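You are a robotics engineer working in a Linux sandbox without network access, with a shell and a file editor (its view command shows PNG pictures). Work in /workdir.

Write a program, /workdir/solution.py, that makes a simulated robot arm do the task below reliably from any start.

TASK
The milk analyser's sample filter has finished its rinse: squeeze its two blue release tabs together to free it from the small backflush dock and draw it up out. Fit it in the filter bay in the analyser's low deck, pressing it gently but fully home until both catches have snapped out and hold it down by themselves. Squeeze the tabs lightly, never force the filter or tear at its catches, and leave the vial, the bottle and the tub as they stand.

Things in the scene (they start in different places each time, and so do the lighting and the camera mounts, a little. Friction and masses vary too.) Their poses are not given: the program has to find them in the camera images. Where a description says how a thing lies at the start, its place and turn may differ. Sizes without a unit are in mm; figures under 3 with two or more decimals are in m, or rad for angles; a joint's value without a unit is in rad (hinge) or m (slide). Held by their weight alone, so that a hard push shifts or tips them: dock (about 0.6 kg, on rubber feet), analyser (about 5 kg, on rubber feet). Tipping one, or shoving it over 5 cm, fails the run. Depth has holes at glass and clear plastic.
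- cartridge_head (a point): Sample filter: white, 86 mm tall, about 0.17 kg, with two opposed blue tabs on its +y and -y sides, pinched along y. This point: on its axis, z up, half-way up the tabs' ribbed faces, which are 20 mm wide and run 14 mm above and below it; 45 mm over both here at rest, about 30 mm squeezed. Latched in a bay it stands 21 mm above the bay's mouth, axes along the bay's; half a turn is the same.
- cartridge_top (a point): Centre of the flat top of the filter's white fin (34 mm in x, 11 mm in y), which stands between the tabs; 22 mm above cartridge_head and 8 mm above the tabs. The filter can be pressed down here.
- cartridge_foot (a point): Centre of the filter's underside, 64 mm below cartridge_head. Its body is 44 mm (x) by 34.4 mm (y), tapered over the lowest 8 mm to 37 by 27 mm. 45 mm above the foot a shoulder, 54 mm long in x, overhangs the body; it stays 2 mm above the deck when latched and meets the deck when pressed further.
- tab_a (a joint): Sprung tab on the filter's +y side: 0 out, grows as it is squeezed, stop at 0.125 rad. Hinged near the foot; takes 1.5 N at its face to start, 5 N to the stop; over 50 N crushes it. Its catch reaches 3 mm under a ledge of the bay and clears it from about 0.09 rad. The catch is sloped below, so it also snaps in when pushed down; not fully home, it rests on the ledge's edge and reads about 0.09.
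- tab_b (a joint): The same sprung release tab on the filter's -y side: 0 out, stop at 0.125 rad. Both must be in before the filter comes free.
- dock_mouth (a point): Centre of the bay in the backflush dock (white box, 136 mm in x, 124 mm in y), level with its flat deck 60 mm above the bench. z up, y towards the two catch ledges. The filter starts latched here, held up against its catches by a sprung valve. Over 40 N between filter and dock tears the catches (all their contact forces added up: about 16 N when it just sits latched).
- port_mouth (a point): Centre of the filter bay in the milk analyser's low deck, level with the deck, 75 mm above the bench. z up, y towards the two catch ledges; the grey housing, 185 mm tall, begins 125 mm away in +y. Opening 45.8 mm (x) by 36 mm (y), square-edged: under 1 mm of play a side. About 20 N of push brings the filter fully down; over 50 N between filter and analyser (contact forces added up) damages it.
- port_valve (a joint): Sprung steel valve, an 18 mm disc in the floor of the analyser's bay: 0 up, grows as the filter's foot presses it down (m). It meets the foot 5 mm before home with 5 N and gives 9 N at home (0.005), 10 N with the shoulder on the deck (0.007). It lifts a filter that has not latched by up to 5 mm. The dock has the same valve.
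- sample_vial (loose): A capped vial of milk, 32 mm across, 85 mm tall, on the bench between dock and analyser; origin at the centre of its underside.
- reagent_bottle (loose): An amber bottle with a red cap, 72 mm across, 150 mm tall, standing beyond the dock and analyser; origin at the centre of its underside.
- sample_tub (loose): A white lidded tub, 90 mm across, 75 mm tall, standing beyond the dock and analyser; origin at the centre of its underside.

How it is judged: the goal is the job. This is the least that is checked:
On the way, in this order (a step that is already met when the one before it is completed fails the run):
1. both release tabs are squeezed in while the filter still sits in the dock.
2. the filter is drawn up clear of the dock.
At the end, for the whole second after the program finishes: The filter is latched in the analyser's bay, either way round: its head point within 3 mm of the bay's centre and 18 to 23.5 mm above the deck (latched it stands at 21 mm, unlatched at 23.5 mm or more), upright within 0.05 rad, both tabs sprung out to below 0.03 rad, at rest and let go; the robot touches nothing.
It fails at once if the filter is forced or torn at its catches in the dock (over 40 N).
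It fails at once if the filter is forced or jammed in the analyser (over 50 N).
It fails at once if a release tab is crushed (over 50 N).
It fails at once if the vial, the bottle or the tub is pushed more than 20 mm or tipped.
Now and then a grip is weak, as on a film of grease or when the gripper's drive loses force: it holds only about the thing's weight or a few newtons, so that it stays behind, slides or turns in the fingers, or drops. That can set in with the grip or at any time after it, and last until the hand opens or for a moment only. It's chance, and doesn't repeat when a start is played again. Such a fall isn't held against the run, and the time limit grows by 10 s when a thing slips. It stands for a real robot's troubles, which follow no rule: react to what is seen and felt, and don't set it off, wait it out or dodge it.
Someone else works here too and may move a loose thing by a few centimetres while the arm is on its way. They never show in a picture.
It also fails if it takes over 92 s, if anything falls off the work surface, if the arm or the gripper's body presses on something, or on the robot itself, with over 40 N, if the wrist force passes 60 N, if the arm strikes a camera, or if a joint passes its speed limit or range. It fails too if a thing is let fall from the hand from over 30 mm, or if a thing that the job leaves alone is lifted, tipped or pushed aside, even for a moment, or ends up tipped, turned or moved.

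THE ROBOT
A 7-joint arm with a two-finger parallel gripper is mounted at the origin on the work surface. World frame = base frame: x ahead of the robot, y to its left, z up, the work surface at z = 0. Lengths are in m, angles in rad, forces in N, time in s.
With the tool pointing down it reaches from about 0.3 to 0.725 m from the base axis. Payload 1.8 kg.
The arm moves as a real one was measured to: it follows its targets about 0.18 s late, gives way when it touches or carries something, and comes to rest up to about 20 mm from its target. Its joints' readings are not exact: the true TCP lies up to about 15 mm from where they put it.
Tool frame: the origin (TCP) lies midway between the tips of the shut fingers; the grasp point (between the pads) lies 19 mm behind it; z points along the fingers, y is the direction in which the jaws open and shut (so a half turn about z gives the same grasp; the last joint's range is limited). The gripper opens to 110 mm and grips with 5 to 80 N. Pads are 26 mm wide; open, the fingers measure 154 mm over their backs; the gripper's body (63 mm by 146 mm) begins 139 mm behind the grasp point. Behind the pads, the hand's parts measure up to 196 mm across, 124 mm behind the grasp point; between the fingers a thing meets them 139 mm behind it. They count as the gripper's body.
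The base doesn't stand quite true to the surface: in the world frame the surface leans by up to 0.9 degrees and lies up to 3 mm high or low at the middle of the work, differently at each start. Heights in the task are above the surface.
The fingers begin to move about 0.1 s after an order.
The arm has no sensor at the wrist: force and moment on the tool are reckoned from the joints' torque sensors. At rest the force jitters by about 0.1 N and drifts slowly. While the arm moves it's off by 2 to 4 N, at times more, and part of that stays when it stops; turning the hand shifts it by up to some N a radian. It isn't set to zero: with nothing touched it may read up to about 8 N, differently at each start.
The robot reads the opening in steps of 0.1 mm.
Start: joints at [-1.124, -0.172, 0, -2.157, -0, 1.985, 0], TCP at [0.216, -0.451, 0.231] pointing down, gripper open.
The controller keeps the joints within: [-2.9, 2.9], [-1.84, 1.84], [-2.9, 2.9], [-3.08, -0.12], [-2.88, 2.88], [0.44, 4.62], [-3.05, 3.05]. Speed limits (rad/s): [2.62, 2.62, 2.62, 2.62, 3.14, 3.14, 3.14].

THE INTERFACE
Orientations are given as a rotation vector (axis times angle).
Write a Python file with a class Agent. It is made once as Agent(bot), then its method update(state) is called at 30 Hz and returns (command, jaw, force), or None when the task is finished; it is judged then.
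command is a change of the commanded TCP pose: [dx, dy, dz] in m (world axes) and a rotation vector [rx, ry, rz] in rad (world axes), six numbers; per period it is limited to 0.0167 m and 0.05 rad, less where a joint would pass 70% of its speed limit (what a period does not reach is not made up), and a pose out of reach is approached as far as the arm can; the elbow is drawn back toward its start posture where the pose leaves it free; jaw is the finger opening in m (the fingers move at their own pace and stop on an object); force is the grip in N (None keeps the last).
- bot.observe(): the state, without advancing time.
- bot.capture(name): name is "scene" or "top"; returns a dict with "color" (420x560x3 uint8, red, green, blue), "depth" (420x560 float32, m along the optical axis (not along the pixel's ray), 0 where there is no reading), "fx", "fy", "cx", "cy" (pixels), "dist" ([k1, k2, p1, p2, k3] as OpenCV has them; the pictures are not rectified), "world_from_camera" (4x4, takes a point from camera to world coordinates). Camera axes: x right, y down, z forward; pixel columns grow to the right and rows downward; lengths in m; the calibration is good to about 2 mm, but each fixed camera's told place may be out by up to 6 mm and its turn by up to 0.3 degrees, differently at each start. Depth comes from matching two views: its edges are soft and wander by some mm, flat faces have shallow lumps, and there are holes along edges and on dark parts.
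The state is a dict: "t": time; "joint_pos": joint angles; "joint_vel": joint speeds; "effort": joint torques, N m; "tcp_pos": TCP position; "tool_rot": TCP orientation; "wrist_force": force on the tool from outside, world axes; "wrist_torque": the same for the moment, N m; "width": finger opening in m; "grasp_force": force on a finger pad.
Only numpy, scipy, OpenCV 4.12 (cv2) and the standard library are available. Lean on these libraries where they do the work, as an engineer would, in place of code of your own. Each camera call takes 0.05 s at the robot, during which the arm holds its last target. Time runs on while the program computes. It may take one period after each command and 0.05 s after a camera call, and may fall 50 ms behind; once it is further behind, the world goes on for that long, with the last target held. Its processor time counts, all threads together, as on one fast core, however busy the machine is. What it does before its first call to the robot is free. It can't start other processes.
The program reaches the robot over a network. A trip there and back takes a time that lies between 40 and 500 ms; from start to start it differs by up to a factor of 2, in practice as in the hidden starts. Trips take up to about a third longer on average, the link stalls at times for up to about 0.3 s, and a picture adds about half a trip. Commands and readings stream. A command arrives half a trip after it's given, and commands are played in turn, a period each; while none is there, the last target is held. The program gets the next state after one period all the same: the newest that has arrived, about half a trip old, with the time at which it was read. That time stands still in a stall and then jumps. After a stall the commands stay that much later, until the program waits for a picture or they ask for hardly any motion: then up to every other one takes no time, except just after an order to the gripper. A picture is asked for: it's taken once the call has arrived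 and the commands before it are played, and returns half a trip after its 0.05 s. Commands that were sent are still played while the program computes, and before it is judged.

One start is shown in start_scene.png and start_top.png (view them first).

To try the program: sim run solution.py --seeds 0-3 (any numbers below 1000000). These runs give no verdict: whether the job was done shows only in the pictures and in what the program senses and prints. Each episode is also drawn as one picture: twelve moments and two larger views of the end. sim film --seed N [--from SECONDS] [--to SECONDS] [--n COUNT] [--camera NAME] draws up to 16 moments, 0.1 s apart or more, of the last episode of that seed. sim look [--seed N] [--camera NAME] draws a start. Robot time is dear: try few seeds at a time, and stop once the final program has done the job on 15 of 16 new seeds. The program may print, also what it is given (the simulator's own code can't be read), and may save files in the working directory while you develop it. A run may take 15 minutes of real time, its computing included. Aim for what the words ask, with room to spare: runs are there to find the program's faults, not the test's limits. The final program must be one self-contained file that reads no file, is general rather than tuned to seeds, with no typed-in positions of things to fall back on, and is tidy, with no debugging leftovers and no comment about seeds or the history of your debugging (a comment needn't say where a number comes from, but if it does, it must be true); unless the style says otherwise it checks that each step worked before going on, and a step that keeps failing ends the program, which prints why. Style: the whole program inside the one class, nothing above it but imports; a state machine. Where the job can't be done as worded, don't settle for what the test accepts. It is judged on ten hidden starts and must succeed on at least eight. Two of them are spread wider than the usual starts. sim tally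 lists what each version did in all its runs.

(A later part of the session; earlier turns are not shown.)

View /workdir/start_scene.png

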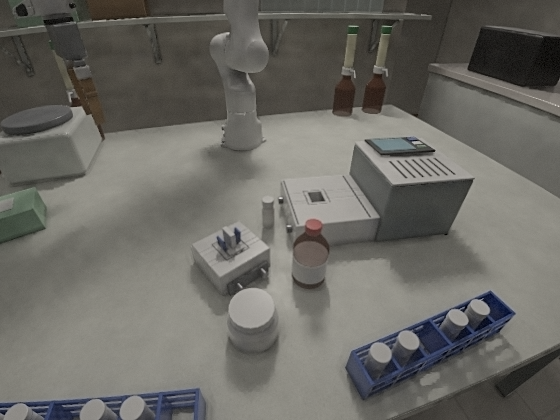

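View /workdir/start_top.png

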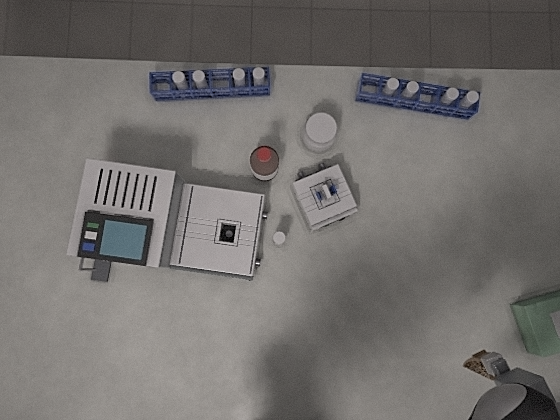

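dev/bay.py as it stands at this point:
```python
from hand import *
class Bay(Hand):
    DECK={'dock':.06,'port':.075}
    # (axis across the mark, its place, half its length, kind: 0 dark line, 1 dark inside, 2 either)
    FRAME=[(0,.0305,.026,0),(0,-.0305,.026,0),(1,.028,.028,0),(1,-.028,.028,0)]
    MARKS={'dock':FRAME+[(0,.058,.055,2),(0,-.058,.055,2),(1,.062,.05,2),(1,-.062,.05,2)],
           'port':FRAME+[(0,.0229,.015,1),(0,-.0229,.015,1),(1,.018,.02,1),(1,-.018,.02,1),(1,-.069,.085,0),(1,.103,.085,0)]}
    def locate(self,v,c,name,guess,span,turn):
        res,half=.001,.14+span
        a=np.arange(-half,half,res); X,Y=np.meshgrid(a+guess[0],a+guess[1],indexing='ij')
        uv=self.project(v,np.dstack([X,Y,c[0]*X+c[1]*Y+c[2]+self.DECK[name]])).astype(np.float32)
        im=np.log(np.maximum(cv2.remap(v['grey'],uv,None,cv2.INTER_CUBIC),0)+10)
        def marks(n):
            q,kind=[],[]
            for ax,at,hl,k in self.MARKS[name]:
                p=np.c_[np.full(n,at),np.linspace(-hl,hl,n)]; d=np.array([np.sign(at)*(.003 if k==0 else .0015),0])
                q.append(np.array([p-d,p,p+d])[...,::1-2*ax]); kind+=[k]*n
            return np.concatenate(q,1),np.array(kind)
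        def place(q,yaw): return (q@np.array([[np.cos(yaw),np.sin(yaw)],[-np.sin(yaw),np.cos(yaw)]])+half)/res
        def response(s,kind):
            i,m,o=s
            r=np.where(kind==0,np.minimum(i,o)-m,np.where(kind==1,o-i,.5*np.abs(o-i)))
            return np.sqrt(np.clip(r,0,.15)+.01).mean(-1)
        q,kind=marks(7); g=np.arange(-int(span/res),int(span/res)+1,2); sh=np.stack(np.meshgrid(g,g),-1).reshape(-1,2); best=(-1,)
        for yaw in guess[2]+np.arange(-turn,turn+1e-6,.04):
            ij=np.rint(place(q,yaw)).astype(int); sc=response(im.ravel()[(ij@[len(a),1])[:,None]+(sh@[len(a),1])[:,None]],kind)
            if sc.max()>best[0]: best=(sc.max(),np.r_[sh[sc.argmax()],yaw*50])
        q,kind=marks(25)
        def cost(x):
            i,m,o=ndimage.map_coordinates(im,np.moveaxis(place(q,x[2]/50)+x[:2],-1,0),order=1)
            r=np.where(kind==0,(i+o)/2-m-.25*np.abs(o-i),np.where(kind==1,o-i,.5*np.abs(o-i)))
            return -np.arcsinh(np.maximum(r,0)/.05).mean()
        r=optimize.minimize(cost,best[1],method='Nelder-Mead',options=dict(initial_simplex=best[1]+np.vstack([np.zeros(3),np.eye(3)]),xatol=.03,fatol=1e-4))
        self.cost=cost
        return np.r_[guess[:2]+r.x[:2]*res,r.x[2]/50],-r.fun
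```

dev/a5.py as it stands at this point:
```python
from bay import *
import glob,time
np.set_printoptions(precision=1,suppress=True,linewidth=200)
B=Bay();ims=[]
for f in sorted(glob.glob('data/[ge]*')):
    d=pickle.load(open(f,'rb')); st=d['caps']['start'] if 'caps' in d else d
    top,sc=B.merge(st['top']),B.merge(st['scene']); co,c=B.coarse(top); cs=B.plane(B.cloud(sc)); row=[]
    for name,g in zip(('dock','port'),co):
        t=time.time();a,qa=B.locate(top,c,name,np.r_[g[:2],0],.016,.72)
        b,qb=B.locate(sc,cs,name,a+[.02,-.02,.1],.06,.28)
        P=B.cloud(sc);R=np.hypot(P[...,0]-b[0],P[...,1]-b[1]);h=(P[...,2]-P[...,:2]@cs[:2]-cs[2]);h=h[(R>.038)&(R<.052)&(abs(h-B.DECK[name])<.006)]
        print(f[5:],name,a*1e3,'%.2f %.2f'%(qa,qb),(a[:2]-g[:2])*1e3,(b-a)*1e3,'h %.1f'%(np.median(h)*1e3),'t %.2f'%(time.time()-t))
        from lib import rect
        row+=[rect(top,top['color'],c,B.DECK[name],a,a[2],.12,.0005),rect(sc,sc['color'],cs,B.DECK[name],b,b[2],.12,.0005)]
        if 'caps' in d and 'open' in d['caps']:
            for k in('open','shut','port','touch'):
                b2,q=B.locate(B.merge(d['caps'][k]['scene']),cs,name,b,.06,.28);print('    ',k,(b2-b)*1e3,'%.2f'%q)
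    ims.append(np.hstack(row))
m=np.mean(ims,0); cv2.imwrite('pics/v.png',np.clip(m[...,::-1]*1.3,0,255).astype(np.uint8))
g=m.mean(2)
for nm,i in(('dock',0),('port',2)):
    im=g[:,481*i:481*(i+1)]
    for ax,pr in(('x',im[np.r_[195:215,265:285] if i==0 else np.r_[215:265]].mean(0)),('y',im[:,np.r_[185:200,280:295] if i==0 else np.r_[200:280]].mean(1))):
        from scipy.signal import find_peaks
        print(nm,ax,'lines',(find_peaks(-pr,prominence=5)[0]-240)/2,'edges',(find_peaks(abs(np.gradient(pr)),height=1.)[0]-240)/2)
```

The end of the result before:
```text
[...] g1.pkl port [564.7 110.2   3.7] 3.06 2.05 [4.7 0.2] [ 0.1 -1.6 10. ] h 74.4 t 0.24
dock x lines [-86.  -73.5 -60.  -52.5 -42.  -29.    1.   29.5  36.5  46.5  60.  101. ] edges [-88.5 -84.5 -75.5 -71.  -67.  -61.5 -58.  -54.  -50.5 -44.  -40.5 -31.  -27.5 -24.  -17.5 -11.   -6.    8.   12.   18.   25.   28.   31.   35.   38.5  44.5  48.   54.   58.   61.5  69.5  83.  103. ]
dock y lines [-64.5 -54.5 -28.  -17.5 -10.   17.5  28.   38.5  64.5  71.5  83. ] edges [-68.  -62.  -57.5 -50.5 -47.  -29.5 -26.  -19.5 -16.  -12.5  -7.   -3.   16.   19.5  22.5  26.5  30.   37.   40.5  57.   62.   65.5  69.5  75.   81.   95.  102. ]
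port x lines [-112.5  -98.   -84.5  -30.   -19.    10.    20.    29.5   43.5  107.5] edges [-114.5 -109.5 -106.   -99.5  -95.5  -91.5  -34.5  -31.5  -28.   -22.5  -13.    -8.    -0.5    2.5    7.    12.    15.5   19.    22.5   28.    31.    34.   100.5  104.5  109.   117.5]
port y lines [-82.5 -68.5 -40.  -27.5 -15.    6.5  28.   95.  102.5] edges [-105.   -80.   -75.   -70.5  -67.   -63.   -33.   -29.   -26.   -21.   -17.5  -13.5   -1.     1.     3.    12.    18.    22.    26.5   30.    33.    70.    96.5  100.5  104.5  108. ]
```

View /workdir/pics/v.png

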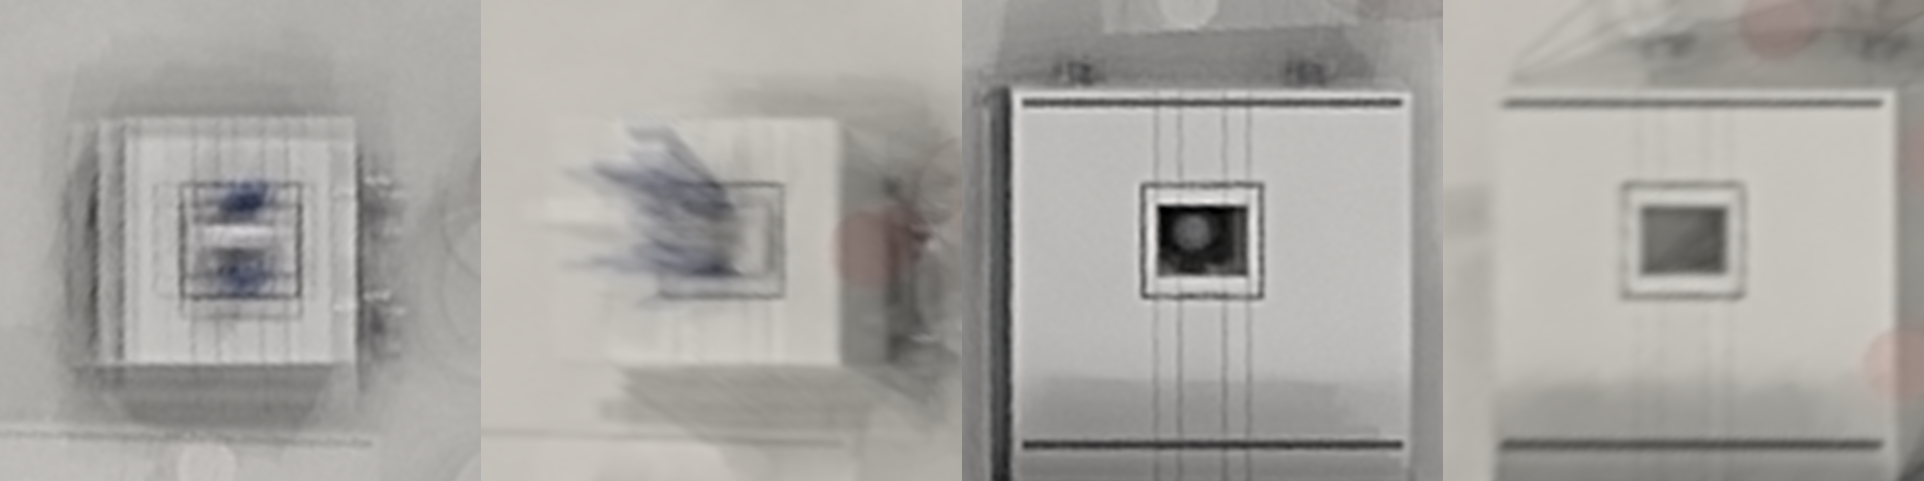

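```bash
cd /workdir; python3 - <<'E'
s=open('dev/bay.py').read()
s=s.replace('.0305','.030').replace('-.069','-.0685').replace('.103,','.1025,')
s=s.replace("            return np.concatenate(q,1),np.array(kind)","""            q,kind=np.concatenate(q,1),np.array(kind)
            return q,kind
        eye=v['world_from_camera'][:3,3]-np.r_[guess[:2],self.DECK[name]]
        def shown(q,yaw):
            if name=='port': return np.ones(q.shape[1],bool)
            ray=Rot.from_rotvec([0,0,-yaw]).apply(eye)[:2]/eye[2]
            return ~np.any([(np.abs(q[1]+h*ray)<half_).all(1) for h,half_ in((.005,(.029,.02)),(.012,(.019,.025)),(.022,(.019,.025)),(.034,(.019,.027)),(.043,(.019,.008)))],0)""")
s=s.replace("ij=np.rint(place(q,yaw)).astype(int); sc=response(im.ravel()[(ij@[len(a),1])[:,None]+(sh@[len(a),1])[:,None]],kind)","m=shown(q,yaw); ij=np.rint(place(q[:,m],yaw)).astype(int); sc=response(im.ravel()[(ij@[len(a),1])[:,None]+(sh@[len(a),1])[:,None]],kind[m])")
s=s.replace("q,kind=marks(25)","q,kind=marks(25); m=shown(q,best[1][2]/50); q,kind=q[:,m],kind[m]")
s=s.replace("q,kind=marks(7)","q,kind=marks(7 if span>.02 else 15)").replace("int(span/res)+1,2)","int(span/res)+1,2 if span>.02 else 1)")
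s+='''
    def tabs(self,v,c,guess,h,span):
        a=np.arange(-span,span,.001); X,Y=np.meshgrid(a+guess[0],a+guess[1],indexing='ij')
        uv=self.project(v,np.dstack([X,Y,c[0]*X+c[1]*Y+c[2]+h])).astype(np.float32)
        col=cv2.remap(v['color'],uv,None,cv2.INTER_LINEAR); b=(col[...,2]-col[...,0])/(col.mean(2)+20); b-=np.median(b)
        m=b>.2; p=np.c_[X[m],Y[m]]
        ray=v['world_from_camera'][:2,3]-guess[:2]; ray/=np.linalg.norm(ray); A=np.array([ray,[-ray[1],ray[0]]])
        return np.percentile(p@A.T,[4,96],axis=0).mean(0)@A,m.sum()
'''
open('dev/bay.py','w').write(s)
s=open('dev/a5.py').read()
s=s.replace("t=time.time();a,qa=B.locate(top,c,name,np.r_[g[:2],0],.016,.72)","t=time.time()\n        if name=='dock': g,n=B.tabs(top,c,g,.085,.06)\n        a,qa=B.locate(top,c,name,np.r_[g[:2],0],.009,.72)")
s=s.replace("b,qb=B.locate(sc,cs,name,a+[.02,-.02,.1],.06,.28)","""if name=='dock':
            g2,n2=B.tabs(sc,cs,a,.08,.09); b,qb=B.locate(sc,cs,name,np.r_[g2,a[2]+.1],.009,.28); print('  blue',n,n2,(b[:2]-g2)*1e3)
        else: b,qb=B.locate(sc,cs,name,a+[.02,-.02,.1],.06,.28)""").replace("cs,name,b,.06,.28)","cs,name,b,.06 if name=='port' else .009,.28)")
s=s.replace("m=np.mean(ims,0); cv2.imwrite('pics/v.png',np.clip(m[...,::-1]*1.3,0,255).astype(np.uint8))","""m=np.mean(ims,0); o=np.vstack([np.hstack([cv2.resize(i[80:400,k*481+80:k*481+400],(270,270)) for i in ims+[m]]) for k in(0,1)]);cv2.imwrite('pics/v.png',np.clip(o[...,::-1]*1.3,0,255).astype(np.uint8))""")
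open('dev/a5.py','w').write(s)
E
python3 dev/a5.py
```

View /workdir/pics/v.png

```text
  blue 362 243 [ 7.1 -1.2]
e1_123564.pkl dock [ 660.2 -187.1  361.7] 2.15 1.07 [0.4 0. ] [-0.4 -2.7 -8.3] h 60.9 t 0.13
     open [ 0.1 -0.   4.8] 1.18
     shut [ 0.1 -0.   4.1] 1.17
     port [ 0.1 -0.2 17.9] 1.10
     touch [ 0.  -0.   7.7] 1.10
e1_123564.pkl port [587.4 299.5 141.8] 3.01 1.63 [1.4 1.5] [ 1.4 -3.7 -4.9] h 74.9 t 0.26
     open [-0.  -0.  -0.2] 1.62
     shut [-0.  -0.  -0.1] 1.61
     port [ 0.  -0.  -0.1] 1.61
     touch [ 0.1 -0.1  2. ] 1.62
  blue 229 456 [3.8 1.8]
e1_124709.pkl dock [ 580.5 -132.6 -236.4] 2.38 1.21 [-0.8  1.7] [-6.6 -1.9 -0.2] h 59.3 t 0.15
     open [ 0.1 -0.1 10.4] 1.16
     shut [ 0.2 -0.1  9.5] 1.18
     port [-0.2  0.   1.4] 1.29
     touch [-0.2  0.1  2.1] 1.27
e1_124709.pkl port [ 594.4   36.3 -200.6] 3.09 2.10 [4.4 0.3] [-6.6 -1.9 -0.5] h 74.2 t 0.23
     open [ 26.6 -17.3  -1.5] 2.19
     shut [ 26.6 -17.3  -1.6] 2.19
     port [ 26.6 -17.3  -1.3] 2.19
     touch [ 26.6 -17.3  -1. ] 2.14
  blue 357 96 [-4.9  6.9]
e2_123207.pkl dock [ 528.5 -105.6 -322.2] 2.48 0.47 [0.3 0.7] [ -1.8 -14.7 125. ] h 60.3 t 0.16
e2_123207.pkl port [ 475.7  176.9 -189. ] 3.41 1.77 [-2.3  2.9] [ 4.4 -4.   0.3] h 74.0 t 0.23
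  blue 479 738 [-0.6  0.3]
e2_124613.pkl dock [ 461.2 -288.9 -470.9] 2.25 1.02 [0.1 0.2] [ 4.4 -2.8 -1.5] h 59.4 t 0.14
e2_124613.pkl port [622.3 133.5 150.5] 3.20 2.17 [4.3 1.5] [ 4.4 -3.1 -2.4] h 74.7 t 0.21
  blue 415 771 [3.7 1.8]
g0.pkl dock [ 440.5 -373.6   84.4] 2.19 0.92 [0.9 1. ] [ 5.2  7.5 12.5] h 60.0 t 0.11
g0.pkl port [578.   79.7   7.9] 3.16 1.90 [2.  1.7] [0.1 2.6 3.2] h 74.2 t 0.20
  blue 447 840 [0.5 0.7]
g1.pkl dock [ 604.9 -315.7 -221.6] 1.89 1.42 [-0.1  1.9] [ 2.2 -1.6 26.9] h 60.7 t 0.12
g1.pkl port [565.  110.2   4.5] 3.15 2.09 [5.  0.2] [-0.1 -1.7  8.6] h 74.4 t 0.24
dock x lines [-73.5 -60.  -29.5  -4.   29.5  60.  113. ] edges [-94.  -93.  -75.5 -71.  -62.  -58.  -54.  -34.5 -31.  -28.  -24.  -15.  -11.   -6.5  12.   24.5  28.   31.   53.5  58.   61.5  66.5  71.5  76. ]
dock y lines [-64.5 -28.  -19.    6.5  18.   28.   73. ] edges [-66.  -61.5 -58.  -29.5 -26.  -22.5 -16.5  -4.5  12.   16.   20.   26.5  30.   33.   57.5  62.   65.5  70.   75.   93.5 102. ]
port x lines [-112.5  -98.   -76.   -30.   -19.5   10.    20.    29.5   43.5  107.5] edges [-114.5 -109.5 -106.   -99.5  -95.5  -91.5  -34.5  -31.5  -28.   -22.5  -13.    -8.    -0.5    2.5   12.    15.5   19.    23.    28.    31.    34.   100.   104.5  109.   117.5]
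port y lines [-82.5 -68.5 -38.5 -27.5 -15.    6.5  28.   95.  102.5] edges [-105.5  -80.   -75.   -70.5  -67.   -63.   -33.   -29.5  -26.   -21.   -17.5  -13.5   -1.     1.     3.    12.    18.    21.5   26.5   29.5   33.    70.    96.5  100.   104.   108. ]
```

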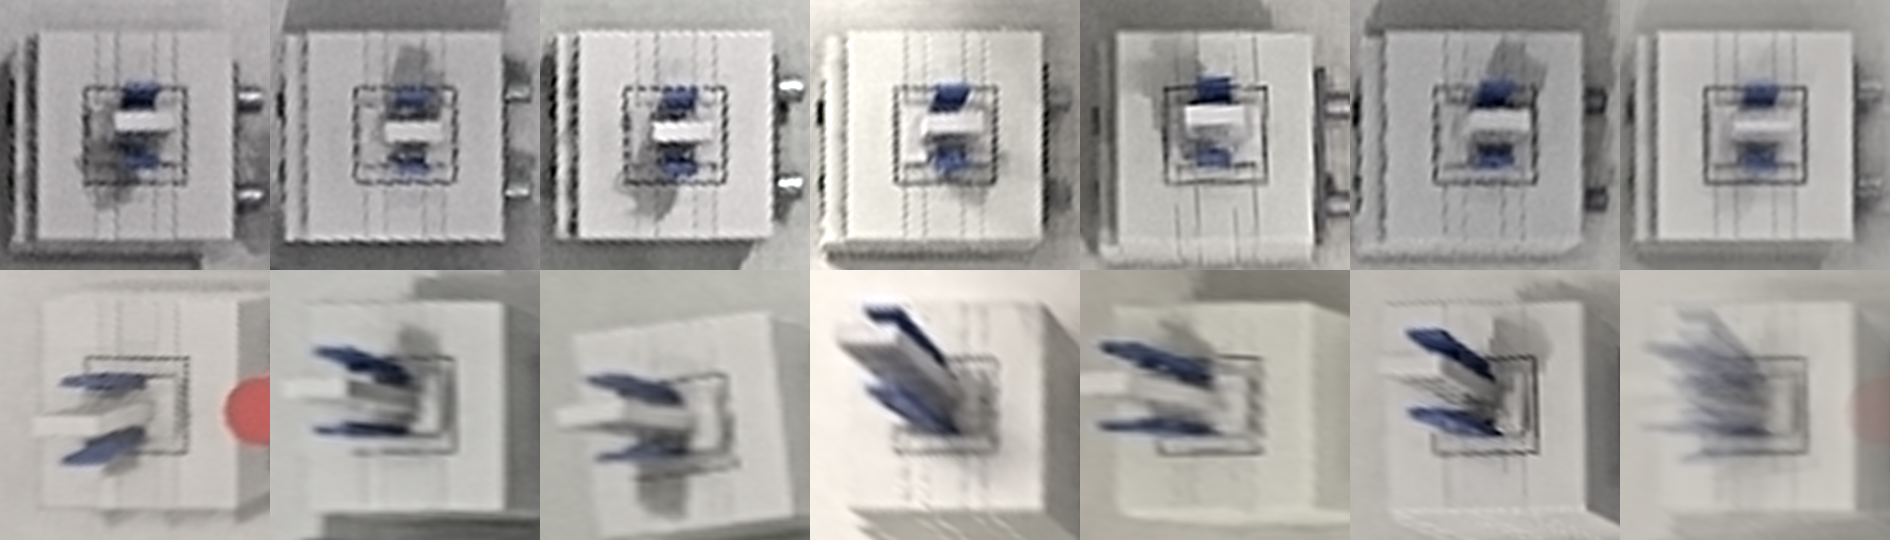

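```bash
cd /workdir; cat > solution.py <<'E'
import collections

import cv2
import numpy as np
from scipy import ndimage, optimize
from scipy.spatial.transform import Rotation as Rot


class Agent:
    """Moves the sample filter from its dock to the analyser's bay.

    Each state is a generator that yields once per period and returns the next state's name.
    Poses are in the world frame as the scene camera sees it; `self.error` takes the arm's
    own readings there.
    """

    DT = 1 / 30
    DOWN = Rot.from_rotvec([np.pi, 0, 0])
    DECK = {"dock": 0.060, "port": 0.075}
    FOOT_DEPTH = 0.043      # a latched filter's foot below the deck
    FIN_HEIGHT = 0.043      # a latched filter's top above the deck
    GRIP_HEIGHT = 0.009     # fingertips above the deck while they pinch the tabs
    JAW_CLEAR = 0.066
    GRIP_FORCE = 20.0

    # Marks round a bay: (axis across the mark, place, half length, kind).
    LINE, HOLE, RIM = 0, 1, 2
    FRAME = [(0, 0.030, 0.026, LINE), (0, -0.030, 0.026, LINE), (1, 0.028, 0.028, LINE), (1, -0.028, 0.028, LINE)]
    MARKS = {
        "dock": FRAME + [(0, 0.058, 0.055, RIM), (0, -0.058, 0.055, RIM), (1, 0.062, 0.05, RIM), (1, -0.062, 0.05, RIM)],
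        "port": FRAME + [(0, 0.0229, 0.015, HOLE), (0, -0.0229, 0.015, HOLE), (1, 0.018, 0.02, HOLE),
                         (1, -0.018, 0.02, HOLE), (1, -0.0685, 0.085, LINE), (1, 0.1025, 0.085, LINE)],
    }

    # The hand's look, as distances behind the fingertips and from the tool's axis.
    FINGER_BACK = ([0, 0.015, 0.030, 0.050, 0.072], [0.0016, 0.0095, 0.0169, 0.0252, 0.0326])
    FINGER_HALF, FINGER_ROOT = 0.0125, 0.1186
    BODY_FACE, BODY_START = 0.0243, 0.1584

    def __init__(self, bot):
        self.bot = bot
        self.now = bot.observe()
        self.rays = {}
        self.bay = {}
        self.error = np.zeros(6)
        self.error_azimuth = None
        self.sent = (self.now["tcp_pos"].copy(), Rot.from_rotvec(self.now["tool_rot"]))
        self.goal = self.sent
        self.goals = collections.deque([self.goal] * 9, maxlen=9)
        self.readings = collections.deque([self.now] * 7, maxlen=7)
        self.fresh = True
        self.lead = np.zeros(6)
        self.yielding = False
        self.zero = self.now["wrist_force"].copy()
        self.jaw = self.JAW_CLEAR
        self.tries = collections.Counter()
        self.state = "survey"
        self.step = self.survey()

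    def update(self, state):
        self.fresh = state["t"] > self.now["t"]
        self.now = state
        if self.fresh:
            self.readings.append(state)
        while True:
            try:
                next(self.step)
                return self.command(), self.jaw, self.GRIP_FORCE
            except StopIteration as end:
                self.state = end.value
                if self.state is None:
                    return None
                self.step = getattr(self, self.state)()

    def give_up(self, why):
        print(f"Stopped in '{self.state}': {why}.")

    def retry(self, state, why, limit=3):
        self.tries[why] += 1
        if self.tries[why] > limit:
            return self.give_up(why)
        print(f"{why}; trying again.")
        return state

    # ------------------------------------------------------------------ states

    def survey(self):
        """Find both bays from above, and the bench as the scene camera sees it."""
        yield
        top = self.look("top", 3)
        cloud = self.cloud(top)
        bench = self.fit_bench(cloud)
        self.clutter = cloud[cloud[..., 2] - self.level(bench, cloud) > 0.05]
        dock, port = (self.spot_bay(top, cloud, bench, name) for name in ("dock", "port"))
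        dock = self.spot_tabs(top, bench, dock, self.DECK["dock"] + 0.025, 0.06)
        if dock is None:
            return self.retry("survey", "the filter is not to be seen")
        for name, guess in (("dock", dock), ("port", port)):
            self.bay[name], quality = self.fit_bay(top, bench, name, np.r_[guess, 0], 0.009, 1.2)
            if quality < 1.3:
                return self.retry("survey", f"the {name}'s bay is not to be seen")
        self.bench = self.fit_bench(self.cloud(self.look("scene", 2)))
        return "approach"

    def approach(self):
        """Hover over the dock and sight both it and the hand."""
        self.jaw = self.JAW_CLEAR
        yield from self.move(*self.over("dock", 0.13), speed=0.3)
        yield from self.move(*self.over("dock", 0.085), speed=0.08)
        yield from self.settle(0.004, 1.0)
        view = self.look("scene", 2)
        if not self.sight_dock(view):
            return self.retry("approach", "the dock is lost from view")
        if not self.sight_hand(view, [0.015] * 3 + [0.015, 0.012, 0.008]):
            return self.retry("approach", "the hand is lost from view")
        return "straddle"

    def straddle(self):
        """Lower the open fingers round the tabs and feel for the deck, which fixes the hand's height."""
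        yield from self.move(*self.over("dock", 0.065), speed=0.06)
        yield from self.settle(0.003, 1.5)
        before = self.bay["dock"]
        if not self.sight_dock(self.look("scene")) or np.linalg.norm((self.bay["dock"] - before)[:2]) > 0.004:
            return self.retry("straddle", "the dock has moved")
        self.tare()
        yield from self.move(*self.over("dock", 0.012), speed=0.05, limit=8)
        yield from self.push("dock", 6, floor=-0.010, speed=0.015)
        height = self.height("dock")
        if abs(height) > 0.008:
            yield from self.back_off("dock", 0.085)
            return self.retry("approach", "the fingers did not reach the dock's deck")
        self.error[2] -= height
        view = self.look("scene", 2)
        self.sight_hand(view, [0.006, 0.006, 0.0002, 0.008, 0.008, 0.004])
        yield from self.back_off("dock", self.GRIP_HEIGHT)
        yield from self.settle(0.001, 3.0)
        return "squeeze"

    def squeeze(self):
        """Pinch the tabs slowly, letting the hand centre itself on them."""
        self.tare()
        self.yielding = True
        yield from self.ramp_jaw(0.050, 0.08)
        yield from self.ramp_jaw(0.020, 0.025)
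        self.jaw = 0.0
        yield from self.wait(0.5)
        self.held_width = self.now["width"]
        if not 0.025 < self.held_width < 0.033:
            yield from self.ramp_jaw(self.JAW_CLEAR, 0.08)
            yield from self.back_off("dock", 0.085)
            return self.retry("approach", "the tabs are not squeezed in")
        position, rotation = self.hand()
        mouth, axes = self.mouth("dock")
        self.foot = rotation.inv().apply(mouth + axes.apply([0, 0, -self.FOOT_DEPTH]) - position) * [1, 0, 1]
        self.lean = Rot.from_rotvec((self.DOWN.inv() * axes.inv() * rotation).as_rotvec() * [0, 1, 0])
        return "draw"

    def draw(self):
        """Draw the filter straight up."""
        position, rotation = self.goal
        up = self.mouth("dock")[1].apply([0, 0, 1])
        yield from self.glide(position + 0.06 * up, rotation, 0.035, limit=12)
        yield from self.wait(0.2)
        self.yielding = False
        self.look("scene")
        if not self.holding():
            return self.give_up("lost")
        return "carry"

    def carry(self):
        start, end = self.mouth("dock")[0], self.mouth("port")[0]
        height = max(self.tallest_between(start, end) + 0.03, end[2] + 0.045)
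        yield from self.move(*self.foot_over("dock", height - start[2]), speed=0.12)
        yield from self.move(*self.foot_over("port", height - end[2]), speed=0.2)
        yield from self.move(*self.foot_over("port", 0.045), speed=0.08)
        return "aim"

    def aim(self):
        yield from self.settle(0.004, 1.0)
        view = self.look("scene", 2)
        if not self.holding():
            return self.give_up("lost")
        if not self.sight_port(view):
            return self.retry("aim", "the analyser's bay is lost from view")
        if not self.sight_hand(view, [0.006, 0.006, 0.0008, 0.006, 0.006, 0.004]):
            return self.retry("aim", "the hand is lost from view")
        yield from self.move(*self.foot_over("port", 0.012), speed=0.04)
        yield from self.settle(0.0012, 3.0)
        self.sight_hand(self.look("scene", 2), [0.002, 0.002, 0.0005, 0.003, 0.003, 0.002])
        yield from self.move(*self.foot_over("port", 0.008), speed=0.02)
        yield from self.settle(0.001, 2.0)
        return "insert"

    def insert(self):
        self.tare()
        yield from self.push("port", 8, floor=self.foot[2] + 0.001, speed=0.012)
        self.yielding = True
        yield from self.push("port", 9, floor=self.foot[2] - 0.033, speed=0.02)
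        self.look("scene")
        if self.height("port") > self.foot[2] - 0.030:
            yield from self.back_off("port", self.foot[2] + 0.045)
            return self.retry("aim", "the filter did not go into the bay", 1)
        yield from self.push("port", 14, floor=-0.005, speed=0.02)
        self.look("scene")
        return "release"

    def release(self):
        self.seat = self.mouth("port")[1].inv().apply(self.hand()[0] - self.mouth("port")[0])
        self.jaw = self.JAW_CLEAR
        yield from self.wait(0.5)
        yield from self.back_off("port", self.FIN_HEIGHT + 0.02)
        self.look("scene", 2)
        return "press"

    def press(self):
        self.jaw = 0.002
        yield from self.move(*self.over("port", self.FIN_HEIGHT + 0.014, [0, self.seat[1]]), speed=0.03)
        yield from self.settle(0.0015, 2.0)
        self.tare()
        yield from self.push("port", 4, floor=self.FIN_HEIGHT + 0.004, speed=0.02)
        self.yielding = True
        yield from self.push("port", 19, floor=self.FIN_HEIGHT - 0.009, speed=0.025)
        self.look("scene")
        yield from self.back_off("port", 0.10)
        self.look("scene", 2)
        return None

    # ------------------------------------------------------------------ frames

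    def hand(self):
        """The hand's true pose."""
        return self.now["tcp_pos"] + self.error[:3], Rot.from_rotvec(self.error[3:]) * Rot.from_rotvec(self.now["tool_rot"])

    @staticmethod
    def level(bench, points):
        return points[..., :2] @ bench[:2] + bench[2]

    def mouth(self, name):
        pose = self.bay[name]
        tilt = Rot.from_rotvec([self.bench[1], -self.bench[0], 0])
        return np.r_[pose[:2], self.level(self.bench, pose) + self.DECK[name]], tilt * Rot.from_rotvec([0, 0, pose[2]])

    def height(self, name):
        mouth, axes = self.mouth(name)
        return axes.inv().apply(self.hand()[0] - mouth)[2]

    def over(self, name, height, offset=(0, 0)):
        """The hand's pose with its fingertips at a height over a bay."""
        mouth, axes = self.mouth(name)
        return mouth + axes.apply([*offset, height]), axes * self.DOWN

    def foot_over(self, name, height):
        """The hand's pose with the held filter's foot at a height over a bay."""
        position, rotation = self.over(name, height)
        rotation = rotation * self.lean
        return position - rotation.apply(self.foot), rotation

    def tallest_between(self, start, end):
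        way = (end - start)[:2]
        along = np.clip((self.clutter[:, :2] - start[:2]) @ way / (way @ way), 0, 1)
        near = np.linalg.norm(self.clutter[:, :2] - start[:2] - along[:, None] * way, axis=1) < 0.09
        return np.sort(self.clutter[near, 2])[-8]

    # ------------------------------------------------------------------ motion

    def command(self):
        """The command is the goal plus a lead that works off the arm's friction and sag."""
        position, rotation = self.goal
        travel = np.abs(position - self.goals[0][0])
        if self.fresh and self.yielding:
            side = self.force()[:2]
            self.lead[:2] += 0.0025 * self.DT * (side - np.clip(side, -1.5, 1.5))
        elif self.fresh and travel.max() < 0.02:
            miss = self.miss(self.goals[0])
            slack = np.array([0.0004] * 3 + [0.003] * 3)
            stuck = np.r_[np.abs(self.velocity()) < 0.001, [False] * 3]
            rate = 1.8 * miss + 0.003 * np.sign(miss) * stuck
            steady = np.r_[travel < 0.001, [(rotation * self.goals[0][1].inv()).magnitude() < 0.01] * 3]
            self.lead += self.DT * np.clip(rate, -40 * slack, 40 * slack) * (steady & (np.abs(miss) > slack))
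        self.goals.append(self.goal)
        shift = position + self.lead[:3] - self.sent[0]
        turn = (Rot.from_rotvec(self.lead[3:]) * rotation * self.sent[1].inv()).as_rotvec()
        shift *= min(1, 0.016 / (np.linalg.norm(shift) + 1e-9))
        turn *= min(1, 0.045 / (np.linalg.norm(turn) + 1e-9))
        self.sent = (self.sent[0] + shift, Rot.from_rotvec(turn) * self.sent[1])
        return np.r_[shift, turn]

    def miss(self, goal):
        return np.r_[goal[0] - self.now["tcp_pos"], (goal[1] * Rot.from_rotvec(self.now["tool_rot"]).inv()).as_rotvec()]

    def velocity(self):
        first, last = self.readings[0], self.readings[-1]
        return (last["tcp_pos"] - first["tcp_pos"]) / max(last["t"] - first["t"], self.DT)

    def tare(self):
        self.zero = np.mean([reading["wrist_force"] for reading in self.readings], axis=0)

    def force(self):
        return np.mean([self.readings[-i]["wrist_force"] for i in (1, 2, 3)], axis=0) - self.zero

    def holding(self):
        return abs(self.now["width"] - self.held_width) < 0.004

    def wait(self, seconds):
        for _ in range(round(seconds / self.DT)):
            yield

    def ramp_jaw(self, opening, speed):
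        for self.jaw in np.linspace(self.jaw, opening, 2 + int(abs(opening - self.jaw) / speed / self.DT)):
            yield

    def move(self, position, rotation, speed, limit=np.inf):
        """Take the hand to a true pose."""
        yield from self.glide(position - self.error[:3], Rot.from_rotvec(-self.error[3:]) * rotation, speed, limit)

    def glide(self, position, rotation, speed, limit=np.inf):
        """Take the goal smoothly to a pose in the arm's own readings; stop short at a vertical force over the limit."""
        start, start_rotation = self.goal
        turn = (rotation * start_rotation.inv()).as_rotvec()
        seconds = max(np.linalg.norm(position - start) / speed, np.linalg.norm(turn) / 0.7) + 0.15
        for share in np.linspace(0, 1, 2 + int(seconds / self.DT))[1:]:
            if abs(self.force()[2]) > limit:
                return
            share = share * share * (3 - 2 * share)
            self.goal = (start + share * (position - start), Rot.from_rotvec(share * turn) * start_rotation)
            yield

    def settle(self, tolerance, seconds):
        """Wait until the hand rests at the goal."""
        for _ in range(round(seconds / self.DT)):
            miss = np.abs(self.miss(self.goal))
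            if miss[:3].max() < tolerance and miss[3:].max() < 8 * tolerance and np.abs(self.velocity()).max() < 2 * tolerance:
                return
            yield

    def push(self, name, force, floor, speed):
        """Go down a bay's axis until the hand is held up by the force, or has come down to the floor height."""
        down = self.mouth(name)[1].apply([0, 0, -1])
        held = 0
        for _ in range(round(6 / self.DT)):
            lacking = force - self.force()[2]
            held = held + 1 if lacking < 1.2 and abs(self.velocity()[2]) < 0.0015 else 0
            if held > 4 or self.height(name) < floor:
                return
            if self.fresh:
                step = np.clip(0.0035 * lacking, -speed, speed) * self.DT * down
                self.goal = (self.goal[0] + step, self.goal[1])
                self.goals = collections.deque(((p + step * [0, 0, 0], r) for p, r in self.goals), maxlen=9)
                self.lead[2] = self.lead[2]
            self.pushing = True
            yield

    def back_off(self, name, height):
        """Rise along a bay's axis, first taking the load off."""
        up = self.mouth(name)[1].apply([0, 0, 1])
        yield from self.glide(self.now["tcp_pos"] * [0, 0, 1] + self.goal[0] * [1, 1, 0], self.goal[1], 0.03)
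        self.pushing = False
        self.yielding = False
        self.lead[2] = max(self.lead[2], 0.007)
        yield from self.glide(self.goal[0] + up * (height - self.height(name)), self.goal[1], 0.06)

    # ------------------------------------------------------------------ sight

    def look(self, camera, count=1):
        """The mean of a few pictures."""
        shots = [self.bot.capture(camera) for _ in range(count)]
        self.now = self.bot.observe()
        depth = np.array([shot["depth"] for shot in shots])
        seen = (depth > 0).sum(0)
        color = np.mean([shot["color"] for shot in shots], axis=0, dtype=np.float32)
        return dict(shots[0], camera=camera, color=color, grey=color.mean(2),
                    depth=np.where(seen > 0, depth.sum(0) / np.maximum(seen, 1), np.nan))

    def cloud(self, view):
        if view["camera"] not in self.rays:
            rows, columns = np.indices(view["depth"].shape, dtype=np.float32)
            lens = np.array([[view["fx"], 0, view["cx"]], [0, view["fy"], view["cy"]], [0, 0, 1]])
            rays = cv2.undistortPoints(np.dstack([columns, rows]).reshape(-1, 1, 2), lens, view["dist"])
            self.rays[view["camera"]] = np.dstack([rays.reshape(*rows.shape, 2), np.ones_like(rows)])
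        pose = view["world_from_camera"]
        return (self.rays[view["camera"]] * view["depth"][..., None]) @ pose[:3, :3].T + pose[:3, 3]

    @staticmethod
    def project(view, points):
        pose = view["world_from_camera"]
        local = (points - pose[:3, 3]) @ pose[:3, :3]
        ray = local[..., :2] / local[..., 2:]
        r2 = (ray ** 2).sum(-1, keepdims=True)
        k1, k2, _, _, k3 = view["dist"]
        return ray * (1 + r2 * (k1 + r2 * (k2 + r2 * k3))) * [view["fx"], view["fy"]] + [view["cx"], view["cy"]]

    @staticmethod
    def sample(image, pixels):
        return ndimage.map_coordinates(image, [pixels[..., 1], pixels[..., 0]], order=1, mode="nearest")

    def flatten(self, view, image, bench, height, xs, ys):
        """An image as if seen square on, in the plane at a height above the bench; also the plane's grid."""
        grid = np.dstack(np.meshgrid(xs, ys, indexing="ij"))
        pixels = self.project(view, np.dstack([grid, self.level(bench, grid) + height]))
        return cv2.remap(image.astype(np.float32), pixels.astype(np.float32), None, cv2.INTER_CUBIC), grid

    @staticmethod
    def blueness(color):
        return (color[..., 2] - color[..., 0]) / (color.mean(-1) + 20)

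    @staticmethod
    def fit_bench(cloud):
        """The bench's plane: z = a x + b y + c."""
        points = cloud[::2, ::2].reshape(-1, 3)
        points = points[(np.abs(points - [0.515, 0, 0]) < [0.265, 0.45, 0.03]).all(1)]
        design = np.c_[points[:, :2], np.ones(len(points))]
        keep = np.ones(len(points), bool)
        for band in (0.015, 0.008, 0.005, 0.005, 0.004):
            plane = np.linalg.lstsq(design[keep], points[keep, 2], rcond=None)[0]
            keep = np.abs(design @ plane - points[:, 2]) < band
        return plane

    def spot_bay(self, view, cloud, bench, name):
        """Roughly where a bay is: blue tabs, or a dark hole, ringed by a deck of the right height."""
        deck = self.DECK[name]
        area = np.arange(0.2, 0.85, 0.002), np.arange(-0.6, 0.6, 0.002)
        color, grid = self.flatten(view, view["color"], bench, deck, *area)
        flat, _ = self.flatten(view, np.abs(cloud[..., 2] - self.level(bench, cloud) - deck) < 0.008, bench, deck, *area)
        radius = np.hypot(*np.mgrid[-26:27, -26:27]) * 0.002
        ring = ((radius > 0.036) & (radius < 0.052)).astype(np.float32)
        ring /= ring.sum()
        if name == "dock":
            cue = cv2.GaussianBlur(np.clip(self.blueness(color) - 0.15, 0, 0.3), (0, 0), 8)
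        else:
            grey = color.mean(2)
            cue = 1 - cv2.blur(grey, (15, 15)) / (cv2.filter2D(grey, -1, ring) + 5)
        return grid.reshape(-1, 2)[np.argmax(cue * (cv2.filter2D(flat, -1, ring) > 0.7))]

    def spot_tabs(self, view, bench, guess, height, span):
        """The middle of the blue near a guess, or None."""
        steps = np.arange(-span, span, 0.001)
        color, grid = self.flatten(view, view["color"], bench, height, guess[0] + steps, guess[1] + steps)
        blue = self.blueness(color)
        blue -= np.median(blue)
        strong = np.sort(blue, axis=None)[-100]
        if strong < 0.1:
            return None
        ray = view["world_from_camera"][:2, 3] - guess[:2]
        axes = np.array([ray, [-ray[1], ray[0]]]) / np.linalg.norm(ray)
        return np.percentile(grid[blue > 0.5 * strong] @ axes.T, [4, 96], axis=0).mean(0) @ axes

    def fit_bay(self, view, bench, name, guess, span, turn):
        """A bay's (x, y, yaw) from the marks on its deck, searched round a guess, and how well they show."""
        half = 0.14 + span
        steps = np.arange(-half, half, 0.001)
        grey, _ = self.flatten(view, view["grey"], bench, self.DECK[name], guess[0] + steps, guess[1] + steps)
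        image = np.log(np.maximum(grey, 0) + 10)
        eye = view["world_from_camera"][:3, 3] - [*guess[:2], self.DECK[name]]

        def marks(count, yaw):
            """Points inside, on and outside each mark, without those that the docked filter hides."""
            points, kinds = [], []
            for axis, place, length, kind in self.MARKS[name]:
                line = np.c_[np.full(count, place), np.linspace(-length, length, count)]
                across = [np.sign(place) * (0.003 if kind == self.LINE else 0.0015), 0]
                points.append(np.array([line - across, line, line + across])[..., ::1 - 2 * axis])
                kinds += [kind] * count
            points, shown = np.concatenate(points, axis=1), np.ones(len(kinds), bool)
            if name == "dock":
                ray = Rot.from_rotvec([0, 0, -yaw]).apply(eye)[:2] / eye[2]
                for height, *extent in ((0.005, 0.029, 0.02), (0.012, 0.019, 0.025), (0.022, 0.019, 0.025),
                                        (0.034, 0.019, 0.027), (0.043, 0.019, 0.008)):
                    shown &= (np.abs(points[1] + height * ray) > extent).any(1)
            return points[:, shown], np.array(kinds)[shown]

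        def cells(points, yaw):
            return (points @ np.array([[np.cos(yaw), np.sin(yaw)], [-np.sin(yaw), np.cos(yaw)]]) + half) * 1000

        def contrast(inside, on, outside, kinds, lopsided):
            step = outside - inside
            line = (inside + outside) / 2 - on - lopsided * np.abs(step)
            return np.maximum(np.where(kinds == self.LINE, line, np.where(kinds == self.HOLE, step, np.abs(step) / 2)), 0)

        wide = span > 0.02
        reach = np.arange(-int(span * 1000), int(span * 1000) + 1, 2 if wide else 1)
        shifts = np.dstack(np.meshgrid(reach, reach)).reshape(-1, 2)
        stride, best = [len(steps), 1], -1
        for yaw in guess[2] + np.arange(-turn, turn + 1e-6, 0.04):
            points, kinds = marks(7 if wide else 15, yaw)
            index = (np.rint(cells(points, yaw)).astype(int) @ stride)[:, None] + (shifts @ stride)[:, None]
            score = np.sqrt(np.minimum(contrast(*image.ravel()[index], kinds, 0.5), 0.15) + 0.01).mean(1)
            if score.max() > best:
                best, start = score.max(), np.r_[shifts[score.argmax()], 50 * yaw]
        points, kinds = marks(25, start[2] / 50)

        def cost(x):
            values = self.sample(image.T, cells(points, x[2] / 50) + x[:2])
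            return -np.arcsinh(contrast(*values, kinds, 0.25) / 0.05).mean()

        simplex = start + np.vstack([np.zeros(3), np.eye(3)])
        fit = optimize.minimize(cost, start, method="Nelder-Mead", options=dict(initial_simplex=simplex, xatol=0.03))
        return np.r_[guess[:2] + fit.x[:2] / 1000, fit.x[2] / 50], -fit.fun

    def sight_dock(self, view):
        old = self.bay["dock"]
        tabs = self.spot_tabs(view, self.bench, old, self.DECK["dock"] + 0.02, 0.09)
        if tabs is None:
            return False
        pose, quality = self.fit_bay(view, self.bench, "dock", np.r_[tabs, old[2]], 0.011, 0.2)
        if quality < 0.6:
            return False
        if abs(pose[2] - old[2]) < 0.04:    # the top camera gives the better yaw while it still holds
            pose[2] = old[2]
        self.bay["dock"] = pose
        return True

    def sight_port(self, view):
        pose, quality = self.fit_bay(view, self.bench, "port", self.bay["port"], 0.06, 0.2)
        if quality < 1.0:
            return False
        self.bay["port"] = pose
        return True

    def hand_outline(self, view, position, rotation):
        """Tool-frame points on the hand's outline, their outward normals in the picture, and which are on the body."""
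        half_gap = self.now["width"] / 2
        parts = []

        def pixels(points):
            return self.project(view, rotation.apply(points) + position)

        def add(near, far, along, outward, on_body=False):
            """Of two parallel edges, keep the one that lies further out."""
            if len(near):
                origin = pixels(near)
                normal = (pixels(near + 0.002 * np.array(along)) - origin)[:, ::-1] * [1, -1]
                normal /= np.linalg.norm(normal, axis=1, keepdims=True)
                normal *= np.sign((normal * (pixels(near + 0.002 * np.array(outward)) - origin)).sum(1, keepdims=True))
                beyond = ((pixels(far) - origin) * normal).sum(1, keepdims=True) > 0
                parts.append((np.where(beyond, far, near), normal, np.full(len(near), on_body)))

        def points(*columns):
            return np.column_stack(np.broadcast_arrays(*columns))

        for side in (-1, 1):
            up = np.arange(0.007, 0.07, 0.003)
            back = side * (half_gap + np.interp(up, *self.FINGER_BACK))
            add(*(points(x, back, -up) for x in (self.FINGER_HALF, -self.FINGER_HALF)),
                points(0, np.gradient(back, up), -1), [0, side, 0])
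            up = np.arange(0.007 if half_gap > 0.025 else 0.045, 0.105, 0.003)
            add(*(points(x, side * (half_gap + 0.0006), -up) for x in (self.FINGER_HALF, -self.FINGER_HALF)),
                [0, 0, -1], [0, -side, 0])
            root = points(0.0137, side * (half_gap + np.arange(0.017, 0.034, 0.002)), -self.FINGER_ROOT)
            add(root, root, [0, 1, 0], [0, 0, -1])
        eye = rotation.inv().apply(view["world_from_camera"][:3, 3] - position)
        across = np.arange(-0.068, 0.069, 0.003)
        behind = np.abs(across[:, None] - np.array([0.01, 0.025, 0.04]) * eye[1] / eye[0]) - half_gap
        edge = points(self.BODY_FACE, across[((behind < 0.004) | (behind > 0.046)).all(1)], -self.BODY_START)
        add(edge, edge, [0, 1, 0], [0, 0, 1], True)
        return (np.concatenate(column) for column in zip(*parts))

    def sight_hand(self, view, spread):
        """Update the error of the arm's readings from the fingers' outline and the depth of the gripper's face.

        `spread` says how far each of the error's six parts may be from what it was.
        """
        reported, reported_rotation = self.now["tcp_pos"], Rot.from_rotvec(self.now["tool_rot"])
        azimuth = np.arctan2(reported[1], reported[0])
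        swing = Rot.from_rotvec([0, 0, 0 if self.error_azimuth is None else azimuth - self.error_azimuth])
        prior = swing.apply(self.error.reshape(2, 3)).ravel()    # joint errors swing round with the base
        color = cv2.GaussianBlur(view["color"], (0, 0), 0.6)
        finger_cue, body_cue = color[..., 2] - 0.45 * color[..., 0], 0.5 * color.mean(2)
        cloud, camera = self.cloud(view), view["world_from_camera"]
        face = np.array([[self.BODY_FACE, y, -z] for y in np.arange(-0.055, 0.056, 0.005) for z in np.arange(0.17, 0.205, 0.005)])

        def pose(error):
            return reported + error[:3], Rot.from_rotvec(error[3:]) * reported_rotation

        def pixels(error, points):
            position, rotation = pose(error)
            return self.project(view, rotation.apply(points) + position)

        def rise(cue, at, normal):
            return self.sample(cue, at + 0.75 * normal) - self.sample(cue, at - 0.75 * normal)

        error = prior.copy()
        points, normals, on_body = self.hand_outline(view, *pose(error))
        shifts = np.mgrid[-15:16, -15:16].reshape(2, -1).T
        score = np.clip(rise(finger_cue, pixels(error, points[~on_body]) + shifts[:, None], normals[~on_body]), -25, 25)
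        distance = (reported - camera[:3, 3]) @ camera[:3, 2]
        error[:3] += camera[:3, :2] @ shifts[score.mean(1).argmax()] * distance / view["fx"]
        for reach in (3, 2, 2):
            points, normals, on_body = self.hand_outline(view, *pose(error))
            offsets = np.arange(-reach, reach + 0.01, 0.25)
            expected = pixels(error, points)
            probes = expected[:, None] + offsets[:, None] * normals[:, None]
            slope = np.where(on_body[:, None], rise(body_cue, probes, normals[:, None]), rise(finger_cue, probes, normals[:, None]))
            weight = np.maximum(slope - 0.6 * slope.max(1, keepdims=True), 1e-9)
            weight *= np.abs(offsets - offsets[slope.argmax(1), None]) < 1.3
            edges = expected + (weight @ offsets / weight.sum(1))[:, None] * normals
            found = slope.max(1) > 4
            column, row = np.clip(np.rint(pixels(error, face)).astype(int), 0, np.array(cloud.shape[1::-1]) - 1).T
            seen = cloud[row, column]
            seen = seen[np.isfinite(seen[:, 0])]

            def residuals(error):
                position, rotation = pose(error)
                return np.r_[((pixels(error, points) - edges) * normals).sum(1) * found / 0.4,
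                             (rotation.inv().apply(seen - position)[:, 0] - self.BODY_FACE) / 0.004]

            def robust(error):
                data = residuals(error)
                return np.r_[data / (1 + data ** 2 / 4) ** 0.25, 2 * (error - prior) / spread]

            error = optimize.least_squares(robust, error, x_scale=0.01, max_nfev=10).x
        if np.mean(found & (np.abs(residuals(error)[:len(found)]) < 2)) < 0.6:
            return False
        self.error, self.error_azimuth = error, azimuth
        return True
E
python3 - <<'E'
s=open('/workdir/solution.py').read()
s=s.replace("""                self.goals = collections.deque(((p + step * [0, 0, 0], r) for p, r in self.goals), maxlen=9)
                self.lead[2] = self.lead[2]
            self.pushing = True
""","")
s=s.replace("        held = 0\n","        held, self.pushing = 0, True\n").replace("        self.yielding = False\n        self.zero","        self.yielding = False\n        self.pushing = False\n        self.zero")
s=s.replace("            self.lead += self.DT","            steady[2] &= not self.pushing\n            self.lead += self.DT")
open('/workdir/solution.py','w').write(s)
E
cat > dev/wrap.py <<'E'

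import pickle as _pk
_A=Agent
class Agent(_A):
    def __init__(s,bot):
        s._log=[]; s._views=[]; s._last=None; s._id=None
        np.set_printoptions(precision=1,suppress=True,linewidth=200)
        _A.__init__(s,bot)
    def look(s,camera,count=1):
        v=_A.look(s,camera,count)
        if s._id is None: s._id=int(v['world_from_camera'][2,3]*1e6); print('id',s._id)
        s._views.append(dict(view=dict({k:x for k,x in v.items() if k!='grey'},color=v['color'].astype(np.float16),depth=v['depth'].astype(np.float32)),now=s.now,state=s.state,error=s.error.copy(),bay={k:x.copy() for k,x in s.bay.items()},bench=getattr(s,'bench',None),foot=getattr(s,'foot',None),lean=getattr(s,'lean',None)))
        return v
    def sight_hand(s,view,spread):
        r=_A.sight_hand(s,view,spread); s._views[-1]['error']=s.error.copy(); print('   hand',r,s.error*1e3); return r
    def fit_bay(s,view,bench,name,*a):
        r=_A.fit_bay(s,view,bench,name,*a); print('   bay',view['camera'],name,r[0]*1e3,'%.2f'%r[1],(r[0]-a[0])*1e3); return r
    def _rel(s):
        if not hasattr(s,'bench'): return np.zeros(6)
        p,R=s.hand(); n=min(s.bay,key=lambda n:np.linalg.norm(s.bay[n][:2]-p[:2])); m,A=s.mouth(n)
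        return np.r_[A.inv().apply(p-m),(A.inv()*R*s.DOWN.inv()).as_rotvec()]
    def update(s,st):
        try: r=_A.update(s,st)
        except Exception:
            import traceback; print(traceback.format_exc()); r=None
        if s.state!=s._last:
            s._last=s.state; print('%.1f'%st['t'],s.state,s._rel()*1e3,'w %.1f'%(st['width']*1e3),s.force(),getattr(s,'foot',np.zeros(0))*1e3)
        s._log.append(dict(st,state=s.state,rel=s._rel(),miss=s.miss(s.goal),lead=s.lead.copy(),F=s.force(),jaw=s.jaw,y=s.yielding))
        if r is None: _pk.dump(dict(log=s._log,views=s._views),open('/workdir/data/r%d.pkl'%s._id,'wb'))
        return r
E
cat > dev/go.sh <<'E'
cd /workdir; cat solution.py dev/wrap.py > dev/run.py; sim run dev/run.py --seeds $1
E
cat > dev/log.py <<'E'
import pickle,sys,numpy as np
np.set_printoptions(precision=1,suppress=True,linewidth=200,formatter={'float':lambda x:'%5.1f'%x})
L=pickle.load(open('/workdir/data/r%s.pkl'%sys.argv[1],'rb'))['log'];a,b,n=map(float,sys.argv[2:5])
for l in [l for l in L if a<=l['t']<=b][::int(n)]:
    print('%5.2f %-8s'%(l['t'],l['state']),l['rel']*1e3,'lead',l['lead'][:3]*1e3,'F',l['F'],'w %.1f g %.1f'%(l['width']*1e3,l['grasp_force']),'Y'*l['y'])
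E
bash dev/go.sh 10-11
```

```text
seed 10: ran (45.18 s, 0.68 s of it while the program computed)
  peaks (forces smoothed over 0.04 s; joint_speed as a share of its limit): {'wrist_N': 21.9, 'joint_speed': 0.17}
  printed:
    0.0 survey [0. 0. 0. 0. 0. 0.] w 110.5 [0. 0. 0.] []
    id 1252198
       bay top dock [ 491.7 -333.2 -354.2] 2.19 [   0.6    1.8 -354.2]
       bay top port [600.4 142.5  91.8] 3.04 [ 2.4  2.5 91.8]
    0.0 approach [-219.8 -204.4  169.3   -0.7   -6.8 -769.8] w 110.5 [0. 0. 0.] []
       bay scene dock [ 492.7 -329.7 -348.1] 0.85 [1.6 0.8 6.2]
       hand True [-7.4 11.3 -5.7 20.1 24.  -4.5]
    4.0 straddle [-8.   3.9 76.4 13.8 33.1 -5.2] w 66.0 [ 0.1 -0.5  0.8] []
       bay scene dock [ 492.5 -329.5 -352.3] 0.85 [1.1 1.1 2. ]
       hand True [-10.1  10.3  -7.8  23.9  23.3  -1.1]
    11.3 squeeze [-3.  -1.6  8.7  3.7  1.5  1.1] w 66.0 [-0.1 -0.1 -0.1] []
    13.4 draw [-4.  -2.6 13.9  1.8  0.1  1.1] w 26.9 [ 0.9 -1.1  2.1] [ 4.  -0.  56.9]
    15.4 carry [-9.1 -1.2 64.2  1.5  6.   0.3] w 26.9 [ 0.3 -0.2 -3.8] [ 4.  -0.  56.9]
    19.2 aim [-10.7   9.2 109.9  33.  -10.6  27.9] w 26.9 [ 1.4 -0.4 -2.6] [ 4.  -0.  56.9]
       bay scene port [601.1 147.5  92.5] 2.04 [0.6 4.9 0.7]
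       hand True [-8.7  6.3 -5.9  5.3 27.4 -0.3]
       hand True [-8.7  5.8 -5.4  5.8 26.8 -0.1]
    26.8 insert [-4.7  0.6 64.  -0.5 -0.5  1.2] w 26.9 [-0.2  0.1 -0. ] [ 4.  -0.  56.9]
    32.0 release [  0.9   1.3   7.6   2.6 -13.4   2.7] w 26.9 [-3.7 -0.5 15.1] [ 4.  -0.  56.9]
    34.7 press [-9.4 -1.  62.   1.2 -5.3 -3. ] w 66.0 [-1.6 -0.3  1.6] [ 4.  -0.  56.9]
    43.2 None [-3.1  0.9 95.8 -0.6  0.8 -1.8] w 2.0 [ 1.3 -1.5 -2.9] [ 4.  -0.  56.9]
seed 11: ran (43.2 s, 0.62 s of it while the program computed)
  peaks (forces smoothed over 0.04 s; joint_speed as a share of its limit): {'wrist_N': 19.8, 'joint_speed': 0.17}
  printed:
    0.0 survey [0. 0. 0. 0. 0. 0.] w 110.5 [0. 0. 0.] []
    id 1246130
       bay top dock [ 461.2 -288.8 -470.7] 2.31 [   0.2    0.5 -470.7]
       bay top port [622.1 133.6 150. ] 3.25 [  4.1   1.6 150. ]
    0.0 approach [-144.6 -255.5  171.8    1.3   10.  -653.3] w 110.5 [0. 0. 0.] []
       bay scene dock [ 465.4 -291.6 -464.1] 1.01 [-0.8  0.5  6.7]
       hand True [-5.2  6.  -4.9 27.   8.1 -9.3]
    3.5 straddle [-11.    4.1  78.1  24.   24.3 -12. ] w 66.0 [2.  0.6 1. ] []
       bay scene dock [ 465.4 -291.6 -467.8] 1.06 [-1.   0.5  2.9]
       hand True [-8.8  5.  -6.3 32.2 10.  -9.4]
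    11.0 squeeze [-3.3 -3.6  9.7 -1.9  5.2 -0.1] w 66.0 [-0.1 -0.3  0.3] []
    13.0 draw [-2.2 -0.4 15.4 -1.7  3.8  3.8] w 26.8 [-1.1  1.9 -1.1] [ 2.5 -0.  58.4]
    15.1 carry [-4.2 -2.3 66.5 -6.6 10.8  0.5] w 26.8 [-1.5  1.  -1. ] [ 2.5 -0.  58.4]
    18.8 aim [ -5.5   9.2 115.3  28.1  -1.3   2.5] w 26.8 [-1.1  3.6  0.6] [ 2.5 -0.  58.4]
       bay scene port [626.7 130.3 143.9] 2.22 [ 4.6 -3.2 -6.1]
       hand True [-13.1   0.8  -6.7  15.8  35.8  -8.6]
       hand True [-13.5  -0.   -6.7  15.   36.5  -8.4]
    26.3 insert [-3.3  0.3 65.1 -2.6  2.9 -0.8] w 26.8 [-0.7 -0.  -0.2] [ 2.5 -0.  58.4]
    31.1 release [-1.9  3.3  8.6 -0.8  0.2  5.2] w 26.8 [-3.7  1.6 14.4] [ 2.5 -0.  58.4]
    33.8 press [-2.4 -0.7 62.1 -2.9 -2.5 -4.7] w 66.0 [-0.8  1.9 -1.2] [ 2.5 -0.  58.4]
    41.3 None [-3.9  3.2 97.4  1.  -3.9 -3. ] w 2.0 [1.  0.1 0.7] [ 2.5 -0.  58.4]
seed 10 drawn, picture: /workdir/pics/film_12_10.png
seed 11 drawn, picture: /workdir/pics/film_12_11.png
2 run
```

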